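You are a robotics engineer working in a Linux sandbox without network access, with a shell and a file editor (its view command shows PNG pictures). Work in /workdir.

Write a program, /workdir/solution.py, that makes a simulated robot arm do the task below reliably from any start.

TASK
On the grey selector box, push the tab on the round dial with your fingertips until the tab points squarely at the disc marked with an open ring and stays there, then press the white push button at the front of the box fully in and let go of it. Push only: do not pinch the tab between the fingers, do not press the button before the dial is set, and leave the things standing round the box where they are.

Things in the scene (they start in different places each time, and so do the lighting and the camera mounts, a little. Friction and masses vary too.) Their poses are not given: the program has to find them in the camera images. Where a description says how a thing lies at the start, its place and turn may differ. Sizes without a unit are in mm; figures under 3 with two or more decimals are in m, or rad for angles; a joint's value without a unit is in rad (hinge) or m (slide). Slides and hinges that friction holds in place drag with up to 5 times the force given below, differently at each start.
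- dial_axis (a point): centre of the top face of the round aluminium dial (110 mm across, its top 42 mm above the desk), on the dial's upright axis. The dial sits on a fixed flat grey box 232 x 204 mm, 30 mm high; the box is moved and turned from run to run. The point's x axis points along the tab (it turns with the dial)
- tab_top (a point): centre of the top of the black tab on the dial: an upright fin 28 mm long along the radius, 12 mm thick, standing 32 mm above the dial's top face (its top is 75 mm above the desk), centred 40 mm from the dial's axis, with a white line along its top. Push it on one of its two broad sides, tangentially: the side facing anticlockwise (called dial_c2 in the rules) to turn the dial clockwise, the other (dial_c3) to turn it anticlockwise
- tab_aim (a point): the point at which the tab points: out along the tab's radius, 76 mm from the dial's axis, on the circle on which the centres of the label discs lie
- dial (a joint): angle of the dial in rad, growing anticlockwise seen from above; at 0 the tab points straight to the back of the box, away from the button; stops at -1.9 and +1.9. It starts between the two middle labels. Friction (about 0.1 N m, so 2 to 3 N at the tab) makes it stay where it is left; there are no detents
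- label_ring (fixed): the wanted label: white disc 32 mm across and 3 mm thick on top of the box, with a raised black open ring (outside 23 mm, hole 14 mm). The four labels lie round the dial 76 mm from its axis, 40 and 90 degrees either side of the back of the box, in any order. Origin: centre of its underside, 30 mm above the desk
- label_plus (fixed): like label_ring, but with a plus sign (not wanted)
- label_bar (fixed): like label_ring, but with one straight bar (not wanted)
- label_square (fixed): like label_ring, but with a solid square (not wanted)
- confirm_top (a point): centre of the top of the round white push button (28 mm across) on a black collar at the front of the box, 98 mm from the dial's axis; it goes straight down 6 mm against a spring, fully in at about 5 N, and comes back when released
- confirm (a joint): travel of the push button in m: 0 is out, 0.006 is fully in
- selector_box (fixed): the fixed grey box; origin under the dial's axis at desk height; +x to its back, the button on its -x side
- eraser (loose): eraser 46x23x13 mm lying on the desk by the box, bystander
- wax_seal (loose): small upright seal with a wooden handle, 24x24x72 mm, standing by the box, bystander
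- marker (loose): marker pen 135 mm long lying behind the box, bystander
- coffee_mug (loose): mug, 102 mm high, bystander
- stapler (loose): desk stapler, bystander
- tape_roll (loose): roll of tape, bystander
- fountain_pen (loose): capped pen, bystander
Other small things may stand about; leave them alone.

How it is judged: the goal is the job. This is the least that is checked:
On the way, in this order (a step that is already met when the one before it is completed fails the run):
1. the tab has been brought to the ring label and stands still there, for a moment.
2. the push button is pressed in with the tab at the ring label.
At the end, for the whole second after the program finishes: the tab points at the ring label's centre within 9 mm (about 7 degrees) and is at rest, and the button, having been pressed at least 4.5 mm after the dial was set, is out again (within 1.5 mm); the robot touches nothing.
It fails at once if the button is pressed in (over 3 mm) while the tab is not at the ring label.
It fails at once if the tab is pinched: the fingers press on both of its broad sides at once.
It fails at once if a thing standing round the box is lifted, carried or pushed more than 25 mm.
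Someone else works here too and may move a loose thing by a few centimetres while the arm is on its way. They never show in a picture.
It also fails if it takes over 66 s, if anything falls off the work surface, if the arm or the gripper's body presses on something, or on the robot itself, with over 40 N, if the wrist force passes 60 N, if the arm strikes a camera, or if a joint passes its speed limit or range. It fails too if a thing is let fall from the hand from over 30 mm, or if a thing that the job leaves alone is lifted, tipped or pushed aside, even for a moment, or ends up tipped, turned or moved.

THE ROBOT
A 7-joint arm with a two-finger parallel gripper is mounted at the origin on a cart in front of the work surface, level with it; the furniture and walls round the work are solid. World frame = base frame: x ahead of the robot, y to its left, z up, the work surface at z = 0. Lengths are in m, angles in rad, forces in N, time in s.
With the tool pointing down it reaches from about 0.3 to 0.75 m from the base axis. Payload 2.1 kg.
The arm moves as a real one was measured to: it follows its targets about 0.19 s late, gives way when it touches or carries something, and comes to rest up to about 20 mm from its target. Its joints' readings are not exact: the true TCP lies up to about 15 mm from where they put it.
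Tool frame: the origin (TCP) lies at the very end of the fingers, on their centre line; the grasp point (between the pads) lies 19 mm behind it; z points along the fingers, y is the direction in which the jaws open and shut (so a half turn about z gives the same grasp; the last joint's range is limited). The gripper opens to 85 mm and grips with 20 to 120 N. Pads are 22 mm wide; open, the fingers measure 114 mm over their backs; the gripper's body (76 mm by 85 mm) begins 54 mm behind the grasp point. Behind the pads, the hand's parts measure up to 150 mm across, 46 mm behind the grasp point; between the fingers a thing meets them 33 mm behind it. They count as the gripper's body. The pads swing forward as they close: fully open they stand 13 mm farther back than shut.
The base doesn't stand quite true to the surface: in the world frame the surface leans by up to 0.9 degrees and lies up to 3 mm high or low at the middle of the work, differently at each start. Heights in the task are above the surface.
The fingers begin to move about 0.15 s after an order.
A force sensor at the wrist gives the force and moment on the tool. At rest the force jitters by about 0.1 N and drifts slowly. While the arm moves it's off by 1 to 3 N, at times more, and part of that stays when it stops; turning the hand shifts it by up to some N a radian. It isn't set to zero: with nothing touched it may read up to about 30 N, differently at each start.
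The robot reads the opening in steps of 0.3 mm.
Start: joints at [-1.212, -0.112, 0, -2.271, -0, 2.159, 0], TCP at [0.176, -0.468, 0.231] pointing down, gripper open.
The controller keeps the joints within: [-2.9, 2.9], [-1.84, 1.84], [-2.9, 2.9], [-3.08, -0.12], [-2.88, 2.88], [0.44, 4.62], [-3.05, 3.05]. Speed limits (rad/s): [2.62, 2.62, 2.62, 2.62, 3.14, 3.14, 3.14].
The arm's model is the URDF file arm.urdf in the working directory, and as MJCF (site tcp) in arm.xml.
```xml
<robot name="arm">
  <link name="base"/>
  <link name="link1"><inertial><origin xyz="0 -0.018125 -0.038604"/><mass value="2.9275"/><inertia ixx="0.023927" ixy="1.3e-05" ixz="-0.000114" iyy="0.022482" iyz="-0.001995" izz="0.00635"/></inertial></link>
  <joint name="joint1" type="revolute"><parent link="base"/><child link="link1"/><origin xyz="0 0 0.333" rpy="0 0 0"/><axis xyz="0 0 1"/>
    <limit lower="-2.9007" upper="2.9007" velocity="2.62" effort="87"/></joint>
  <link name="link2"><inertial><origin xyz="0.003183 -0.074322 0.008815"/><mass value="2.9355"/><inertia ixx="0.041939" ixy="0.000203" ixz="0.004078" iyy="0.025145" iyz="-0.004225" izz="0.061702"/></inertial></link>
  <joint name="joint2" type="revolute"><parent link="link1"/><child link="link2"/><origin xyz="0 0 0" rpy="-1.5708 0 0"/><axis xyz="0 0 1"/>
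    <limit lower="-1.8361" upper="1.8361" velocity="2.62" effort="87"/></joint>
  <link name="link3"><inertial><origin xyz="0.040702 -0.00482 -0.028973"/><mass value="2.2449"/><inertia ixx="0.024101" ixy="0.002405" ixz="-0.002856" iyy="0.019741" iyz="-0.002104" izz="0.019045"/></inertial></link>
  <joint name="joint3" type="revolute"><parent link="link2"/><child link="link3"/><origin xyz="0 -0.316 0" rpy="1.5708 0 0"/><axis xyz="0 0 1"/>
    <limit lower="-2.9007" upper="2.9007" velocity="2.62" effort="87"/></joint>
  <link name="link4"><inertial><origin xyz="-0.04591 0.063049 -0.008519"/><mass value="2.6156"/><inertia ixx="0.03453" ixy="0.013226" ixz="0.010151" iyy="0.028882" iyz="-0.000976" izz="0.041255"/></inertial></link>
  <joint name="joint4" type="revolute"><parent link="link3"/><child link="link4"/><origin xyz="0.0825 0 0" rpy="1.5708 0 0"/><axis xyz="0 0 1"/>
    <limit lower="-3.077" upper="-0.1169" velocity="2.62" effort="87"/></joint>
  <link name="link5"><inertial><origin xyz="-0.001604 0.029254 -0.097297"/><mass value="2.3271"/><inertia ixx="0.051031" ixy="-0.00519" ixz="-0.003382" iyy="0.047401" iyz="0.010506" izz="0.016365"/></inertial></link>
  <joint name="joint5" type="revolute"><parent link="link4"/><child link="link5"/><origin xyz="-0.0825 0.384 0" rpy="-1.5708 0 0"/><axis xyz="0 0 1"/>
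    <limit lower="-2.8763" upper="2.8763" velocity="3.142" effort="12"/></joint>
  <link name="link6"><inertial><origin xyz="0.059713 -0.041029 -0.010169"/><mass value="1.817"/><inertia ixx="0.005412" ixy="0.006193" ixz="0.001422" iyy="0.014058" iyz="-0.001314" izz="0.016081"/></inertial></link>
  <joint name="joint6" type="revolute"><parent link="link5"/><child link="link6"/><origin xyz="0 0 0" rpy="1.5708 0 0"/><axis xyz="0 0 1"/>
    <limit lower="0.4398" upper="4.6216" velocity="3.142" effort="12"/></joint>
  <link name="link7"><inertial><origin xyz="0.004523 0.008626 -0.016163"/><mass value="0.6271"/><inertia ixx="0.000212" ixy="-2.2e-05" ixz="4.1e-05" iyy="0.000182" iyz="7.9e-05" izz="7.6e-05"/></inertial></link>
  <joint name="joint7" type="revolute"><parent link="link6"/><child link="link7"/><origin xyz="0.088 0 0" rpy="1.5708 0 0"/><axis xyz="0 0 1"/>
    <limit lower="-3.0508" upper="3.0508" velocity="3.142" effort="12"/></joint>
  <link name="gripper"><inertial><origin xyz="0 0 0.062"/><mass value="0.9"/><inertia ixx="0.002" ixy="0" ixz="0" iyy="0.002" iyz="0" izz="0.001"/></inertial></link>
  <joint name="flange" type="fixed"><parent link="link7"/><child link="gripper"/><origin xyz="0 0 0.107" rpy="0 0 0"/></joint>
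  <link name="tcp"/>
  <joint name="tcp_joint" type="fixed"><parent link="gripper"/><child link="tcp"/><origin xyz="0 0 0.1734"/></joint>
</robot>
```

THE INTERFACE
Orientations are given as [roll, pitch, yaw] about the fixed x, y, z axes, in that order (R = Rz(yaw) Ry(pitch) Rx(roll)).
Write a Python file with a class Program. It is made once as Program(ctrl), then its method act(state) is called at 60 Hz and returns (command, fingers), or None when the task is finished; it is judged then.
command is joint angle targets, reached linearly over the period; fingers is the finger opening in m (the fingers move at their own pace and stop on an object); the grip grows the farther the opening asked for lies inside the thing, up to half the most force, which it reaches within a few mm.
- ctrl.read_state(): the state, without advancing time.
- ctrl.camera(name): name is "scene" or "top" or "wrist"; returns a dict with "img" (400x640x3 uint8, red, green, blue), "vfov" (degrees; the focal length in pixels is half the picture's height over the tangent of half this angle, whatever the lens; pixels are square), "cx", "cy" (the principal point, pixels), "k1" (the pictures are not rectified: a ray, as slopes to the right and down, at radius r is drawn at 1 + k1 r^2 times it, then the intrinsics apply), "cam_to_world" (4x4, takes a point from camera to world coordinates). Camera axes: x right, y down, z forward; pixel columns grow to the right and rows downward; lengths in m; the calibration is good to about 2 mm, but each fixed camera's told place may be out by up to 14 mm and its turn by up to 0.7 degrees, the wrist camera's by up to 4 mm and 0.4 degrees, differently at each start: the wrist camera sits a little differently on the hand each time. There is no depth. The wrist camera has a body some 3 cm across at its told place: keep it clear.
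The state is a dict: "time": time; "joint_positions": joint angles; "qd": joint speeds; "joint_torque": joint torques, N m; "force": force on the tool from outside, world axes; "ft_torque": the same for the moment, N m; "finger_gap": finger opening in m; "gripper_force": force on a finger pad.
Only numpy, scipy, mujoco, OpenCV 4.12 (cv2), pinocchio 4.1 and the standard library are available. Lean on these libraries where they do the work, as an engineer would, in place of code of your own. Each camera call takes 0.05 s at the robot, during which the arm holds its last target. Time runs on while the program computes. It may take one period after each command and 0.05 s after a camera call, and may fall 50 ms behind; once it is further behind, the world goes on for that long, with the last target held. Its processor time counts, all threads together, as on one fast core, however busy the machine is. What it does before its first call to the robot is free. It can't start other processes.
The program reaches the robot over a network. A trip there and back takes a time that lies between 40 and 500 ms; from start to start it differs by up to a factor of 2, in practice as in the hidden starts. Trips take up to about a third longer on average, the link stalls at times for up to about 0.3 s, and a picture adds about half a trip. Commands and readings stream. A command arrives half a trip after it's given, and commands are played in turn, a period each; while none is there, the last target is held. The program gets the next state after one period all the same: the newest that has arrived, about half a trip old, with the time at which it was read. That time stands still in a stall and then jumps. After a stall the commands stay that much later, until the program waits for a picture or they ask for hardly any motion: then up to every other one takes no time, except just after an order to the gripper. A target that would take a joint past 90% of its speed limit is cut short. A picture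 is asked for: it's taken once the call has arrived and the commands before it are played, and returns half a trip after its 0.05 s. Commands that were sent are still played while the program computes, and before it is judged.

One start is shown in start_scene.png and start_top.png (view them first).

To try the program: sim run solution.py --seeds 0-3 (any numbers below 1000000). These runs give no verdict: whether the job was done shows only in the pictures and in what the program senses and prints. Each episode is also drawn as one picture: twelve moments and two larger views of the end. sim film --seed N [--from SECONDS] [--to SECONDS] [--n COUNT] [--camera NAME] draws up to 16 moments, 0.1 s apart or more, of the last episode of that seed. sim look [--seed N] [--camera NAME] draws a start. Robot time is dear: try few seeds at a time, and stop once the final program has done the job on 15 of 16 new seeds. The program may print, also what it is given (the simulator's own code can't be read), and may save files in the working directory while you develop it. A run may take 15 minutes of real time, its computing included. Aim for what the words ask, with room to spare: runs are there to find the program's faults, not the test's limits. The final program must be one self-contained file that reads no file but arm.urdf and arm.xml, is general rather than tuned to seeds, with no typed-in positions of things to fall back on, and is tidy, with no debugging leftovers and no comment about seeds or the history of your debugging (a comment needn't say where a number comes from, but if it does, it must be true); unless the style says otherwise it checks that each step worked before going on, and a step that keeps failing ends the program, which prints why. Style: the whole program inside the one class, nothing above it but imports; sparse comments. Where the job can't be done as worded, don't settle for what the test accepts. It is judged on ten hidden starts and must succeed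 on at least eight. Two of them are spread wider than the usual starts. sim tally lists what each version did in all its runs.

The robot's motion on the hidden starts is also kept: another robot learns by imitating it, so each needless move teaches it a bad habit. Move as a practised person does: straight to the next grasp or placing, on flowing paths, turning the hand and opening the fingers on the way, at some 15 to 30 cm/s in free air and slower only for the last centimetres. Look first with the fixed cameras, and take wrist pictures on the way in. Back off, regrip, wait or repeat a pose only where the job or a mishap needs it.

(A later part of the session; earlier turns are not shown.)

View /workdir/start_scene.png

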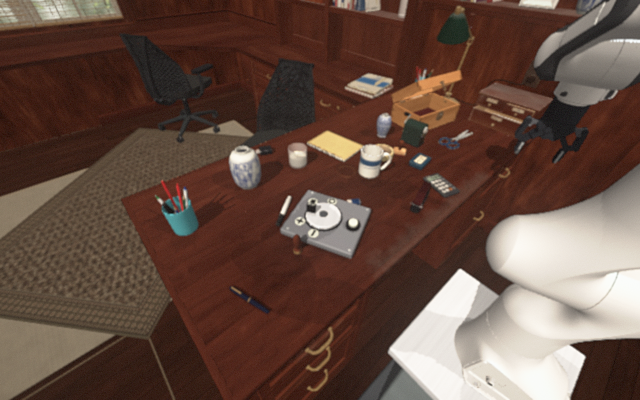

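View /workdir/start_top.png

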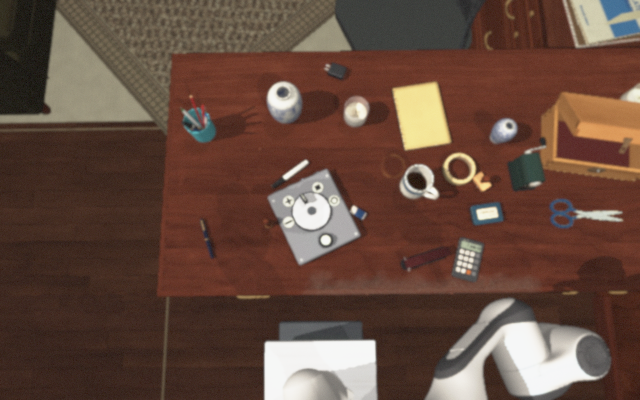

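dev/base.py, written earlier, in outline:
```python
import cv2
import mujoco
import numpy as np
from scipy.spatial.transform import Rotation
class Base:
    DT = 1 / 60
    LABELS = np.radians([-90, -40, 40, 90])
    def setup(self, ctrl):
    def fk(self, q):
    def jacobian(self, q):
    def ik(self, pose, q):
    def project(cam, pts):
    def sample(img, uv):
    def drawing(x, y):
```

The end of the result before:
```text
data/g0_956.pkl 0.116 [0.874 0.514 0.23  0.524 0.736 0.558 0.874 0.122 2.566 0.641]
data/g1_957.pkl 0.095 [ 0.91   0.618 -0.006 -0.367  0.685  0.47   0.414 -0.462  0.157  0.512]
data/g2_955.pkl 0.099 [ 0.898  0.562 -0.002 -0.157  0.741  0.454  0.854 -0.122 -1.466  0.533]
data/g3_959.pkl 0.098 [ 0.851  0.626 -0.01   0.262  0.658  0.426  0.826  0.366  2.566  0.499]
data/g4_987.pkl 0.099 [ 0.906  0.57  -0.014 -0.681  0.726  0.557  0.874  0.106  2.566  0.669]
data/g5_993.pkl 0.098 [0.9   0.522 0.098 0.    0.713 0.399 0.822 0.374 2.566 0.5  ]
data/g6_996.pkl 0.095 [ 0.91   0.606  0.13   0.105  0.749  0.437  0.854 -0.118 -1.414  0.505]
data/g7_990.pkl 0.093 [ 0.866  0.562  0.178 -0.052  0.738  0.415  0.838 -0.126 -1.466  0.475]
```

```bash
cd /workdir; cat > dev/ex_body.py <<'E'

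class Program(Base):
    def __init__(s, ctrl):
        s.setup(ctrl); s.log=[]; s.pics=[]; s.g=s.run()
    def act(s, st):
        s.st=st
        q=next(s.g,None)
        if q is None:
            import pickle
            pickle.dump(dict(log=s.log,pics=s.pics,box=s.box),open('data/e_%d.pkl'%(s.box[1]*1000+s.box[2]*1000),'wb'))
            return None
        s.log.append((dict(st),q.copy(),s.pose.copy()))
        return q,0.0
    def move(s,to,T):
        a=s.pose.copy(); n=int(T*60)
        for i in range(1,n+1):
            u=i/n; u=u**3*(10-15*u+6*u*u)
            s.pose=a+(np.array(to)-a)*u; s.q=s.ik(s.pose,s.q); yield s.q
    def pic(s):
        s.pics.append((s.ctrl.camera('wrist'),s.ctrl.read_state(),len(s.log)))
    def run(s):
        s.box=_,x,y,a,_=s.find_box(s.ctrl.camera('top'))[0]
        s.q=np.array(s.st['joint_positions']);p,R=s.fk(s.q);s.pose=np.r_[p,np.arctan2(R[1,0],R[0,0])]
        e=lambda t,r,z:[x+r*np.cos(a+t),y+r*np.sin(a+t),z,a+t]
        yield from s.move(e(0,.04,.19),3.2); s.pic()
        yield from s.move(s.pose,1); s.pic()
        yield from s.move(e(0,.04,.11),1); yield from s.move(s.pose,.7); s.pic()
        for sg in (1,-1):
          for i in range(150):
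            u=(i+1)/150; u=u*u*(3-2*u); u=u if sg>0 else 1-u
            s.pose=np.array(e(u*1.5,.04,.11)); s.q=s.ik(s.pose,s.q); yield s.q
          yield from s.move(s.pose,.7); s.pic()
        p=s.pose.copy()
        yield from s.move(p+[.02,0,0,0],2);yield from s.move(p+[.02,.02,0,0],2);yield from s.move(p+[.02,.02,.02,0],2); yield from s.move(s.pose,.5)
E
cat dev/base.py dev/ex_body.py > dev/ex.py; sim run dev/ex.py --seeds 0-1; ls data pics
```

```text
seed 0: ran (21.95 s)
  peaks (forces smoothed over 0.04 s; joint_speed as a share of its limit): {'wrist_N': 0.79, 'joint_speed': 0.31}
seed 1: ran (22.08 s)
  peaks (forces smoothed over 0.04 s; joint_speed as a share of its limit): {'wrist_N': 0.8, 'joint_speed': 0.48}
seed 0 drawn, picture: /workdir/pics/film_10_0.png
seed 1 drawn, picture: /workdir/pics/film_10_1.png
2 run
data:
e_560.pkl
e_744.pkl
g0_956.pkl
g1_957.pkl
g2_955.pkl
g3_959.pkl
g4_987.pkl
g5_993.pkl
g6_996.pkl
g7_990.pkl

pics:
a.png
film_10_0.png
film_10_1.png
look_1.png
rscene.png
rtop.png
```

```bash
cd /workdir; cat > dev/t2.py <<'E'
import sys;sys.path.insert(0,'dev')
from base import *
import pickle,glob,time
b=Base();b.setup(None)
np.set_printoptions(precision=1,suppress=True,linewidth=200)
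ims=[]
for f in sorted(glob.glob('data/e_*.pkl')):
    d=pickle.load(open(f,'rb'))
    ims+=[p[0]['img'][...,::-1] for p in d['pics'][:4]]+[d['pics'][4][0]['img'][...,::-1]]*2
    print(f,[p[2] for p in d['pics']])
    for i,(st,q,pose) in enumerate(d['log']):
        if i%15: continue
        p,R=b.fk(st['joint_positions'])
        print(i,'%.2f'%st['time'],pose[:3]*1e3,(p-pose[:3])*1e3,(st['joint_positions']-q)*1e3,st['force'])
cv2.imwrite('pics/a.png',np.vstack([np.hstack(ims[i:i+3]) for i in (0,3,6,9)]))
E
python3 dev/t2.py
```

View /workdir/pics/a.png

View /workdir/pics/film_10_0.png

```text
data/e_560.pkl [192, 252, 354, 546, 738]
0 0.00 [ 174.7 -465.7  227.9] [-0. -0.  0.] [ -0.    5.5   0.    8.    0.  -10.2  -0. ] [  4.3   8.1 -13.5]
15 0.47 [ 176.8 -463.4  227.7] [-2.2 -2.3  0.1] [ -5.7   9.4  -0.1  12.7   0.  -11.1  -0.4] [  4.3   7.7 -13. ]
30 0.71 [ 188.6 -450.8  226.7] [-15.  -11.8  -2.2] [-37.2  29.6  -0.   30.6   0.  -16.3  -3.1] [  3.6   8.  -13.6]
45 0.97 [ 214.3 -423.2  224.4] [-34.5 -34.   -2.8] [-94.1  68.8  -0.   73.1  -0.  -26.  -12. ] [  3.    7.4 -14.1]
60 1.22 [ 254.6 -380.   220.8] [-54.  -58.5  -3.2] [-161.9  100.6    0.6  106.4   -0.   -37.2  -33.9] [  4.3   8.1 -14.4]
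75 1.47 [ 307.1 -323.8  216.2] [-70.8 -79.   -1. ] [-230.8   88.3    2.6   97.1   -0.   -42.6  -61.5] [  2.7   7.8 -13.8]
90 1.72 [ 367.3 -259.3  210.8] [-82.  -91.1   1.1] [-278.3   29.2    5.9   40.8   -0.   -44.2  -75.7] [  2.4   9.7 -13.7]
105 1.97 [ 429.5 -192.6  205.3] [-87.6 -94.    2.5] [-283.5  -56.5    8.1  -46.     0.   -38.7  -66.9] [  2.3   6.7 -14.1]
120 2.22 [ 487.7 -130.2  200.1] [-91.  -85.6   5.3] [-245.8 -151.7    9.3 -150.     0.   -17.   -36.7] [ -1.9   6.7 -13.1]
135 2.47 [536.5 -77.9 195.8] [-86.6 -72.2   5.8] [-186.8 -195.3    9.5 -214.5    0.    11.1   -5. ] [ -1.5   7.9 -13.4]
150 2.72 [572.1 -39.8 192.6] [-70.5 -55.1   4.3] [-127.  -178.5    9.5 -215.3    0.    32.    12.9] [ -1.6   8.7 -15.1]
165 2.97 [592.9 -17.4 190.8] [-47.1 -34.    0.2] [ -74.1 -128.     9.5 -173.     0.    48.6   24.4] [ -2.   7. -13.]
180 3.21 [600.8  -9.  190.1] [-25.5 -14.2  -3.8] [ -35.1  -70.7    9.5 -110.9    0.    48.1   29.2] [ -3.2   5.4 -13.8]
195 3.76 [601.5  -8.3 190. ] [-5.5  0.8 -6.3] [ -8.6 -10.7   9.5 -33.8   0.   27.3  18.4] [ -3.4   5.6 -13.9]
210 4.00 [601.5  -8.3 190. ] [-5.2  0.8 -6. ] [ -8.6 -10.3   9.5 -32.2   0.   26.   17.7] [ -3.7   5.7 -13.8]
225 4.26 [601.5  -8.3 190. ] [-5.3  0.8 -6. ] [ -8.6 -10.3   9.5 -32.2   0.   25.9  17.6] [ -3.4   5.5 -13.8]
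240 4.51 [601.5  -8.3 190. ] [-5.2  0.8 -6. ] [ -8.6 -10.3   9.5 -32.1   0.1  25.9  17.6] [ -3.5   5.5 -13.9]
255 5.05 [601.5  -8.3 189.8] [-5.3  0.8 -5.8] [ -8.6 -10.5   9.5 -31.9  -0.   25.4  17.6] [ -3.6   5.6 -13.8]
270 5.30 [601.5  -8.3 175.1] [-5.3  0.8  8.8] [ -8.6 -28.6   9.5 -17.1   0.   -7.6  17.6] [ -3.5   5.6 -13.8]
285 5.55 [601.5  -8.3 140.1] [-6.2  0.8 40.3] [ -8.7 -71.3   9.5  11.7   0.  -84.9  17.6] [ -3.4   5.9 -12.3]
300 5.79 [601.5  -8.3 113.7] [-6.3  0.9 44.6] [  -8.6  -74.9    9.5   21.9    0.  -111.9   17.6] [ -3.    4.6 -12.6]
315 6.04 [601.5  -8.3 110. ] [-6.1  0.9 10.8] [ -8.6 -20.9   9.5   5.5   0.  -47.7  17.5] [ -2.9   5.3 -13.6]
330 6.30 [601.5  -8.3 110. ] [-5.8  1.  -5.8] [ -8.6   8.9   9.5   2.4   0.1 -17.6  17.5] [ -3.6   5.5 -14. ]
345 6.55 [601.5  -8.3 110. ] [-5.2  1.  -5.8] [ -8.6   9.1   9.5   2.5   0.  -15.6  17.5] [ -3.4   5.6 -13.5]
360 7.09 [601.6  -7.9 110. ] [-5.3  0.6 -5.8] [ -9.2   9.    9.5   2.2   0.  -15.4  26.4] [ -3.5   5.8 -13.5]
375 7.34 [601.9  -4.8 110. ] [-5.6 -2.5 -5.7] [-14.4   8.2   9.5   1.    0.  -14.9  96.8] [ -3.3   5.4 -13.5]
390 7.59 [601.9   0.9 110. ] [-5.6 -7.2 -5.7] [-22.3   8.3   9.5   1.1   0.  -15.  185.2] [ -3.5   5.3 -13.8]
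405 7.84 [600.7   8.2 110. ] [-4.3 -9.8 -5.7] [-26.6  11.3   9.5   5.8   0.  -16.6 256.1] [ -3.8   4.7 -13.2]
420 8.09 [597.6  16.2 110. ] [ -1.2 -10.9  -5.7] [-28.4  18.7   9.5  17.4   0.1 -20.7 303.6] [ -5.    3.7 -13. ]
435 8.34 [592.7  23.7 110. ] [  3.6 -10.4  -5.8] [-27.9  30.7   9.5  35.9   0.  -27.2 326.7] [ -5.6   1.  -12.4]
450 8.58 [586.4  29.7 110. ] [ 8.3 -8.7 -7.4] [-25.5  45.8   9.5  54.5   0.  -31.8 332.5] [ -5.3   0.  -14.3]
465 8.84 [580.   33.7 110. ] [10.3 -5.8 -9.5] [-21.   55.5   9.5  62.9   0.  -32.  298.9] [ -5.6  -1.6 -14. ]
480 9.09 [574.7  35.9 110. ] [ 9.5 -3.2 -9.2] [-16.7  53.5   9.5  60.    0.1 -31.2 245.8] [ -5.2  -3.9 -13.1]
495 9.34 [571.5  36.9 110. ] [ 6.6 -1.3 -8.8] [-13.2  45.6   9.5  48.7   0.  -27.8 165.2] [ -3.3  -4.2 -13.7]
510 9.59 [571.  37. 110.] [ 2.4 -0.2 -8.7] [-10.8  34.9   9.5  32.7   0.  -22.4  66.8] [ -2.8  -5.3 -13.1]
525 9.84 [571.  37. 110.] [ 0.2  0.  -8.4] [-10.2  29.    9.5  24.4  -0.  -19.7  23.5] [ -3.   -5.4 -13.2]
540 10.09 [571.  37. 110.] [-0.  -0.  -8.3] [-10.2  28.1   9.5  23.1   0.  -19.2  17.5] [ -3.1  -5.6 -13.3]
555 10.64 [571.8  36.8 110. ] [-0.8  0.2 -8.4] [ -9.8  26.3   9.5  20.2   0.  -18.1  -2.1] [ -3.1  -5.7 -13.4]
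570 10.89 [575.3  35.7 110. ] [-4.3  1.3 -8.4] [ -7.5  17.6   9.5   7.1   0.  -13.7 -91.8] [ -3.   -5.6 -13.2]
585 11.14 [580.9  33.3 110. ] [-9.7  3.5 -8.3] [  -2.8    3.9    9.2  -13.7    0.1   -5.9 -200.7] [ -4.   -5.3 -13.4]
600 11.38 [587.3  29.  110. ] [-15.6   6.4  -8.1] [   5.2  -11.8    6.8  -37.3    0.     3.1 -273.7] [ -4.2  -4.7 -13.7]
615 11.64 [593.4  22.8 110. ] [-17.5   9.7  -4.9] [  15.8  -26.7    2.1  -52.2    0.    11.1 -307.8] [ -4.7  -3.8 -12.2]
630 11.89 [598.1  15.2 110. ] [-16.2  12.3  -2.5] [  21.2  -32.4    0.6  -56.     0.    17.4 -321.5] [ -4.9  -2.7 -14.2]
645 12.14 [600.9   7.2 110. ] [-12.9  12.9  -3.3] [  22.2  -25.3    0.1  -48.7    0.    21.1 -311.4] [ -4.8  -0.2 -14.1]
660 12.39 [602.  -0. 110.] [-9.2 12.2 -4.1] [  20.7  -16.7   -0.2  -38.7    0.    22.5 -276.9] [ -6.1   2.5 -14.6]
675 12.63 [601.9  -5.4 110. ] [-6.7 10.2 -4.4] [  17.3  -11.1   -0.3  -31.2    0.    22.4 -223.6] [ -5.4   3.8 -13.1]
690 12.89 [601.5  -8.1 110. ] [-5.6  6.4 -4.5] [  11.    -8.6   -0.3  -27.8    0.    22.  -134.3] [ -4.5   4.1 -13.9]
705 13.13 [601.5  -8.3 110. ] [-5.6  3.  -4.5] [  5.1  -8.5  -0.3 -27.7   0.   22.  -46.9] [ -3.8   5.  -13.3]
720 13.39 [601.5  -8.3 110. ] [-5.7  2.  -4.5] [  3.5  -8.6  -0.3 -27.7   0.1  22.  -14.7] [ -3.7   5.3 -13.6]
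735 13.64 [601.5  -8.3 110. ] [-5.7  2.  -4.5] [  3.5  -8.5  -0.3 -27.7   0.   21.9 -10.7] [ -4.    5.3 -13.8]
750 14.18 [601.7  -8.3 110. ] [-5.9  2.  -4.5] [  3.5  -9.1  -0.3 -28.6   0.   22.3 -10.3] [ -3.9   5.5 -13.6]
765 14.44 [603.2  -8.3 110. ] [-7.4  2.  -4.5] [  3.5 -13.   -0.3 -34.7   0.   24.4 -10.3] [ -3.9   5.5 -13.6]
780 14.69 [606.5  -8.3 110. ] [-10.2   2.   -4.4] [  3.4 -20.6  -0.3 -46.5   0.   29.1 -10.3] [ -3.8   5.5 -13.9]
795 14.94 [610.9  -8.3 110. ] [-12.3   1.9  -4.2] [  3.3 -27.3  -0.3 -56.7   0.1  33.9 -10.4] [ -3.8   5.2 -13.8]
810 15.19 [615.4  -8.3 110. ] [-13.2   1.9  -4.1] [  3.2 -30.   -0.3 -60.9   0.   35.6 -10.5] [ -3.4   5.5 -13.3]
825 15.44 [619.1  -8.3 110. ] [-12.3   1.9  -4.1] [  3.2 -28.   -0.3 -57.8   0.   34.6 -10.5] [ -3.6   5.2 -13.6]
840 15.69 [621.1  -8.3 110. ] [-10.    1.8  -4.2] [  3.1 -22.   -0.3 -48.8   0.   31.5 -10.6] [ -3.    5.4 -14. ]
855 15.94 [621.5  -8.3 110. ] [-7.4  1.8 -4.5] [  3.1 -14.9  -0.3 -38.1   0.   27.7 -10.6] [ -3.6   5.9 -13.8]
870 16.19 [621.5  -8.  110. ] [-6.   1.6 -4.6] [  2.7 -10.9  -0.3 -32.2   0.   25.6 -10.9] [ -3.4   5.5 -13.8]
885 16.43 [621.5  -6.5 110. ] [-5.8  0.  -4.7] [  0.3 -10.   -0.3 -30.9   0.   25.1 -13.3] [ -3.9   5.3 -13.5]
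900 16.69 [621.5  -3.3 110. ] [-5.8 -3.2 -4.6] [ -4.9  -9.9  -0.3 -30.7   0.   24.9 -17.9] [ -3.9   5.7 -13.6]
915 16.94 [621.5   1.1 110. ] [-5.8 -7.6 -4.7] [-12.   -9.9  -0.3 -30.7   0.   24.8 -23.4] [ -3.7   5.3 -13.8]
930 17.19 [621.5   5.7 110. ] [-5.8 -9.8 -4.7] [-15.6 -10.   -0.3 -30.8   0.   24.8 -26.1] [ -3.5   5.2 -13.8]
945 17.44 [621.5   9.3 110. ] [-5.8 -8.3 -4.7] [-12.9 -10.1  -0.3 -31.    0.   24.9 -23.8] [ -3.8   4.8 -14.2]
960 17.69 [621.5  11.3 110. ] [-5.8 -6.  -4.6] [ -9.3 -10.2  -0.3 -31.1   0.   25.  -20.2] [ -4.1   5.5 -13.9]
975 17.94 [621.5  11.7 110. ] [-5.8 -3.9 -4.6] [ -5.9 -10.2  -0.3 -31.1   0.   24.9 -16.7] [ -3.5   5.6 -13.5]
990 18.19 [621.5  11.7 110.2] [-5.8 -3.  -4.8] [ -4.3  -9.8  -0.3 -31.1   0.   25.3 -15.1] [ -3.4   5.3 -13.6]
1005 18.44 [621.5  11.7 111.7] [-5.8 -3.  -6.3] [ -4.3  -7.4  -0.3 -31.7   0.   28.3 -14.9] [ -3.3   5.4 -13.6]
1020 18.69 [621.5  11.7 115. ] [-5.6 -3.  -9.2] [ -4.3  -2.3  -0.3 -32.    0.   33.3 -14.9] [ -3.6   5.5 -13.7]
1035 18.94 [621.5  11.7 119.4] [ -4.8  -2.9 -12.2] [ -4.3   4.5  -0.3 -30.    0.   37.8 -14.9] [ -3.2   5.2 -13.8]
1050 19.19 [621.5  11.7 123.9] [ -3.6  -2.9 -14.6] [ -4.3  11.5  -0.3 -25.7   0.   39.7 -14.9] [ -4.    5.7 -13.7]
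1065 19.44 [621.5  11.7 127.6] [ -2.2  -2.9 -15.5] [ -4.3  16.9  -0.3 -19.6   0.   38.3 -14.9] [ -3.7   5.5 -14. ]
1080 19.69 [621.5  11.7 129.5] [ -1.   -2.9 -14.9] [ -4.3  19.4  -0.3 -13.7   0.   34.2 -15. ] [ -3.5   5.4 -13.6]
1095 19.94 [621.5  11.7 130. ] [ -0.7  -2.9 -12.7] [ -4.3  16.9  -0.3 -11.2   0.   29.1 -14.9] [ -3.7   5.3 -13.6]
1110 20.19 [621.5  11.7 130. ] [ -0.7  -2.9 -11.5] [ -4.3  14.8  -0.3 -10.9   0.   26.7 -14.9] [ -3.4   5.6 -13.5]
1125 20.44 [621.5  11.7 130. ] [ -0.7  -2.9 -11.4] [ -4.3  14.6  -0.3 -10.8   0.   26.5 -15. ] [ -3.4   5.6 -13.6]
data/e_744.pkl [192, 252, 354, 546, 738]
0 0.00 [ 174.7 -465.7  227.9] [-0. -0.  0.] [ -0.    5.5   0.    8.    0.  -10.2  -0. ] [ 1.2 -7.8 -3.5]
15 0.47 [ 176.6 -462.   227.7] [-1.9 -3.6  0.2] [ -6.2  13.3  -0.   17.2  -0.  -11.6   2.6] [ 1.2 -7.8 -3.4]
30 0.72 [ 186.8 -442.4  226.7] [-13.3 -20.2  -2.3] [-40.7  54.4  -0.   57.7   0.  -18.6  15.7] [ 0.8 -7.9 -4.5]
45 0.97 [ 209.4 -399.2  224.4] [-30.4 -55.8  -4. ] [-108.3  137.     0.1  140.8    0.   -28.7   36.9] [ 1.6 -8.4 -3.7]
60 1.23 [ 244.7 -331.6  220.8] [-46.8 -95.1  -3.8] [-202.9  211.4    1.6  208.2   -0.   -32.8   37.8] [ 0.4 -7.9 -3.5]
75 1.48 [ 290.7 -243.6  216.1] [ -60.7 -128.4   -0.8] [-324.2  222.1    5.2  208.7   -0.   -28.3   -0. ] [ 2.7 -6.4 -3.3]
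90 1.73 [ 343.4 -142.7  210.8] [ -70.7 -149.2    2. ] [-434.1  125.5   10.3  121.6    0.   -39.3  -59.7] [ 1.2 -6.7 -3.8]
105 1.98 [397.9 -38.5 205.3] [ -77.9 -155.9    4.2] [-459.5  -62.7   13.1  -33.4    0.   -64.7  -76.5] [ 3.2 -4.  -3.1]
120 2.23 [448.9  59.1 200.1] [ -81.8 -147.7    6.5] [-377.9 -238.8   13.6 -200.7    0.   -52.7  -10.2] [ 6.7 -1.6 -4.2]
135 2.48 [491.7 141.1 195.8] [ -83.  -128.7    8.8] [-260.5 -322.7   13.6 -316.8   -0.    -2.1   61.1] [ 3.1 -1.7 -4. ]
150 2.73 [522.9 200.7 192.6] [ -70.3 -100.4    9. ] [-161.2 -290.2   13.6 -323.6    0.    38.3  109.7] [ 3.4 -2.4 -2.1]
165 2.98 [541.1 235.6 190.8] [-48.2 -64.5   3.6] [ -90.1 -201.7   13.6 -256.7    0.    64.2   98.4] [ 1.1  0.3 -3.8]
180 3.23 [548.  248.8 190.1] [-26.3 -29.9  -2.9] [ -42.9 -104.5   13.6 -155.2   -0.    61.7   62.3] [ 3.4  1.2 -4.5]
195 3.79 [548.6 250.  190. ] [-5.5 -1.5 -6.4] [-12.5 -10.9  13.6 -34.5   0.   28.   19. ] [ 1.9  1.  -3.8]
210 4.04 [548.6 250.  190. ] [-5.2 -1.4 -6. ] [-12.5 -10.4  13.6 -32.5  -0.   26.2  17.8] [ 1.5  0.9 -3.5]
225 4.29 [548.6 250.  190. ] [-5.2 -1.4 -6. ] [-12.6 -10.4  13.6 -32.4   0.   26.1  17.7] [ 1.5  0.9 -3.7]
240 4.54 [548.6 250.  190. ] [-5.2 -1.4 -6. ] [-12.5 -10.4  13.6 -32.4  -0.   26.1  17.7] [ 1.4  0.8 -3.7]
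255 5.11 [548.6 250.  189.8] [-5.2 -1.4 -5.8] [-12.5 -10.7  13.6 -32.2   0.   25.5  17.7] [ 1.5  0.7 -3.6]
270 5.36 [548.6 250.  175.1] [-5.2 -1.4  8.9] [-12.5 -28.7  13.5 -17.3   0.   -7.3  17.7] [ 1.4  0.9 -3.6]
285 5.61 [548.6 250.  140.1] [-5.8 -1.7 41.1] [-12.5 -72.5  13.6  11.5   0.  -84.5  17.7] [ 1.5  1.  -3.1]
300 5.86 [548.6 250.  113.7] [-6.2 -1.8 45.9] [ -12.5  -76.9   13.6   22.1    0.  -113.8   17.7] [ 2.   0.3 -2.6]
315 6.11 [548.6 250.  110. ] [-6.1 -1.5 11.9] [-12.5 -23.   13.6   5.5  -0.  -49.4  17.6] [ 1.6  1.6 -4.2]
330 6.36 [548.6 250.  110. ] [-5.8 -1.3 -5.6] [-12.5   8.3  13.6   2.   -0.  -17.8  17.5] [ 1.7  0.7 -4.3]
345 6.61 [548.6 250.  110. ] [-5.3 -1.1 -5.7] [-12.5   8.8  13.6   2.1   0.  -15.4  17.5] [ 2.   0.6 -3.6]
360 7.17 [548.4 250.3 110. ] [-5.1 -1.4 -5.7] [-13.2   8.9  13.6   2.2   0.  -15.3  26.4] [ 2.1  0.6 -3.5]
375 7.42 [546.8 252.9 110. ] [-3.4 -4.  -5.7] [-18.3  10.   13.6   3.9   0.  -15.9  97.7] [ 1.8  0.5 -3.5]
390 7.67 [543.2 257.3 110. ] [-0.2 -7.8 -5.7] [-26.2  13.6  13.6   9.4   0.  -17.9 190.4] [ 2.  -0.1 -3.5]
405 7.92 [537.6 262.3 110. ] [ 3.6 -8.7 -5.7] [-30.3  21.   13.6  21.    0.  -22.  265.7] [ 1.   0.3 -2.9]
420 8.18 [530.2 266.6 110. ] [ 8.1 -7.1 -5.8] [-31.2  33.1  13.6  39.5   0.  -28.5 317. ] [ 0.6  1.2 -3.2]
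435 8.43 [521.7 269.3 110. ] [11.9 -4.1 -7.9] [-29.8  49.3  13.6  58.2  -0.  -32.5 343. ] [-0.3  1.8 -3.3]
450 8.68 [513.1 270.  110. ] [13.5 -0.6 -9.5] [-26.2  60.1  13.6  69.8  -0.  -34.5 343.2] [-2.   1.8 -4.4]
465 8.93 [505.6 269.1 110. ] [12.7  2.2 -9.1] [-21.6  60.8  13.6  71.3   0.  -35.2 316.6] [-3.4  2.3 -4. ]
480 9.18 [500.  267.5 110. ] [10.1  3.5 -8.9] [-17.6  56.2  13.6  64.2  -0.  -32.9 261.5] [-3.4  2.  -3.3]
495 9.43 [496.9 266.2 110. ] [ 6.4  3.  -8.8] [-15.2  47.4  13.6  50.6   0.  -28.4 177. ] [-4.7  1.4 -3.4]
510 9.68 [496.5 266.  110. ] [ 2.2  1.3 -8.6] [-14.4  35.5  13.6  33.1   0.  -22.7  73. ] [-4.6  0.8 -3.5]
525 9.93 [496.5 266.  110. ] [-0.   0.2 -8.3] [-14.3  28.7  13.6  23.7   0.  -19.8  24.6] [-5.7  0.7 -3.4]
540 10.18 [496.5 266.  110. ] [-0.3  0.  -8.2] [-14.2  27.6  13.6  22.1   0.  -19.1  17.6] [-5.2  0.6 -3.1]
555 10.74 [497.2 266.3 110. ] [-1.1 -0.3 -8.2] [-14.2  25.7  13.6  19.2   0.  -18.1  -2.4] [-5.   0.5 -3.2]
570 10.99 [500.6 267.7 110. ] [-4.4 -1.7 -8.2] [-13.4  16.5  13.6   5.5  -0.  -13.4 -93.7] [-5.   0.5 -3.3]
585 11.24 [506.5 269.3 110. ] [-9.8 -3.8 -8.1] [ -11.1    1.5   12.4  -16.9    0.    -5.3 -210.7] [-5.3  1.1 -3.1]
600 11.49 [514.2 270.  110. ] [-16.7  -4.8  -7.8] [  -6.   -16.5   11.3  -43.5    0.     4.8 -284.2] [-4.6  0.9 -3.8]
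615 11.74 [522.8 269.  110. ] [-20.7  -3.1  -4.4] [   2.4  -34.6    8.8  -62.7   -0.    14.5 -326.1] [-3.7  1.  -2.9]
630 11.99 [531.3 266.1 110. ] [-21.4   0.5  -2.2] [  13.3  -41.2    3.9  -68.8   -0.    23.  -339.9] [-2.4  1.  -3.6]
645 12.24 [538.5 261.6 110. ] [-19.4   4.1  -3.3] [  20.1  -34.3    0.7  -63.1    0.    29.3 -327.8] [-2.   2.4 -2.7]
660 12.49 [543.8 256.7 110. ] [-15.5   5.5  -4.1] [  19.6  -25.4    0.1  -53.     0.    32.4 -291.7] [-1.5  1.9 -2.6]
675 12.74 [547.1 252.5 110. ] [-12.1   5.   -4.3] [  16.3  -18.1   -0.1  -42.6   -0.    29.6 -230.2] [-0.4  0.8 -2.4]
690 12.99 [548.5 250.2 110. ] [-8.9  2.8 -4.3] [  10.7  -13.3   -0.2  -35.2    0.    26.9 -143.1] [ 1.6  0.1 -3.1]
705 13.24 [548.6 250.  110. ] [-6.6 -0.2 -4.5] [  4.4 -10.7  -0.2 -31.5  -0.   25.4 -49.6] [ 2.2  1.1 -3.4]
720 13.49 [548.6 250.  110. ] [-5.9 -1.2 -4.5] [  2.5 -10.   -0.2 -30.5   0.   25.  -15.9] [ 1.5  0.8 -3.1]
735 13.74 [548.6 250.  110. ] [-5.9 -1.2 -4.5] [  2.5 -10.   -0.2 -30.4   0.   24.9 -11.4] [ 1.9  0.7 -3.3]
750 14.31 [548.9 250.  110. ] [-6.1 -1.1 -4.5] [  2.7 -10.5  -0.1 -31.2   0.   25.2 -10.6] [ 1.8  1.  -3.4]
765 14.56 [550.4 250.  110. ] [-7.6 -1.1 -4.5] [  3.7 -14.   -0.2 -36.6  -0.   27.2  -9.6] [ 1.7  1.  -3.5]
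780 14.81 [553.6 250.  110. ] [-10.3  -1.   -4.4] [  5.8 -20.5  -0.2 -46.5   0.   30.6  -7.4] [ 1.7  0.8 -3.6]
795 15.06 [558. 250. 110.] [-12.7  -1.   -4.2] [  7.3 -26.6  -0.2 -55.6   0.   33.7  -4.4] [ 1.6  0.8 -3.4]
810 15.31 [562.6 250.  110. ] [-13.6  -1.1  -4.1] [  7.7 -29.3  -0.2 -59.7   0.   35.2  -1.4] [ 1.3  0.9 -4. ]
825 15.56 [566.2 250.  110. ] [-12.8  -1.   -4.1] [  7.1 -27.6  -0.2 -57.1   0.   34.3   1. ] [ 1.6  0.4 -3.5]
840 15.81 [568.2 250.  110. ] [-10.5  -0.9  -4.2] [  5.8 -21.9  -0.2 -48.6   0.   31.4   2.3] [ 1.7  0.8 -3.9]
855 16.06 [568.6 250.  110. ] [-7.9 -0.7 -4.4] [  4.3 -15.2  -0.2 -38.5   0.   27.8   2.6] [ 1.3  0.1 -3.6]
870 16.31 [568.6 250.2 110. ] [-6.5 -0.7 -4.6] [  3.4 -11.5  -0.2 -33.    0.   25.9   2.3] [ 1.5  0.7 -3.3]
885 16.56 [568.6 251.7 110. ] [-6.2 -2.1 -4.6] [  1.1 -12.3  -0.2 -34.3   0.   26.3   0.1] [ 1.5  0.5 -3.5]
900 16.81 [568.6 255.  110. ] [-6.  -5.3 -4.5] [ -3.6 -15.2  -0.2 -38.8   0.   27.8  -4.7] [ 1.3  0.5 -3.3]
915 17.06 [568.6 259.4 110. ] [-5.3 -9.3 -4.4] [-10.  -18.1  -0.1 -43.1  -0.   29.3 -11.1] [ 1.4  0.4 -3.3]
930 17.31 [568.6 263.9 110. ] [ -4.4 -12.4  -4.4] [-15.1 -19.4  -0.2 -45.1  -0.   29.9 -17.7] [ 1.9  0.3 -3.8]
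945 17.56 [568.6 267.6 110. ] [ -4.4 -11.5  -4.4] [-13.6 -18.7  -0.2 -44.    0.   29.6 -22.3] [ 1.6  1.  -3.7]
960 17.81 [568.6 269.5 110. ] [-4.4 -9.1 -4.4] [-10.1 -16.2  -0.2 -40.1  -0.   28.2 -20.3] [ 1.6  0.8 -3.2]
975 18.06 [568.6 270.  110. ] [-4.2 -6.7 -4.5] [ -6.7 -13.   -0.2 -35.3  -0.   26.4 -17.1] [ 1.8  0.8 -3.5]
990 18.31 [568.6 270.  110.2] [-4.  -5.6 -4.8] [ -5.2 -10.8  -0.2 -32.6   0.   25.9 -15.5] [ 1.8  0.2 -3.4]
1005 18.56 [568.6 270.  111.7] [-3.9 -5.5 -6.3] [ -5.2  -8.1  -0.1 -32.7   0.   28.6 -15.4] [ 1.5  0.1 -3.3]
1020 18.81 [568.6 270.  115. ] [-3.8 -5.5 -9.2] [ -5.2  -3.1  -0.2 -33.    0.   33.7 -15.4] [ 1.8  0.3 -3.4]
1035 19.06 [568.6 270.  119.4] [ -3.2  -5.2 -12.3] [ -5.2   3.7  -0.2 -31.3   0.   38.3 -15.4] [ 1.6  0.1 -3.7]
1050 19.31 [568.6 270.  123.9] [ -2.   -4.7 -14.6] [ -5.2  10.5  -0.1 -27.1   0.   40.3 -15.4] [ 2.1  0.4 -3.6]
1065 19.56 [568.6 270.  127.6] [ -0.8  -4.1 -15.6] [ -5.1  15.9  -0.2 -21.    0.   38.9 -15.4] [ 1.8  0.4 -3.7]
1080 19.81 [568.6 270.  129.5] [  0.4  -3.5 -15. ] [ -5.1  18.5  -0.2 -14.8   0.   34.8 -15.3] [ 1.9  0.  -3.6]
1095 20.06 [568.6 270.  130. ] [  0.8  -3.4 -12.8] [ -5.2  16.4  -0.2 -11.9  -0.   29.5 -15.4] [ 1.1  0.6 -3.4]
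1110 20.31 [568.6 270.  130. ] [  0.7  -3.4 -11.5] [ -5.2  14.2  -0.1 -11.4  -0.   26.9 -15.4] [ 1.6  0.5 -3.8]
1125 20.56 [568.6 270.  130. ] [  0.7  -3.4 -11.4] [ -5.1  14.   -0.1 -11.4   0.   26.7 -15.4] [ 1.6  0.5 -3.8]
```

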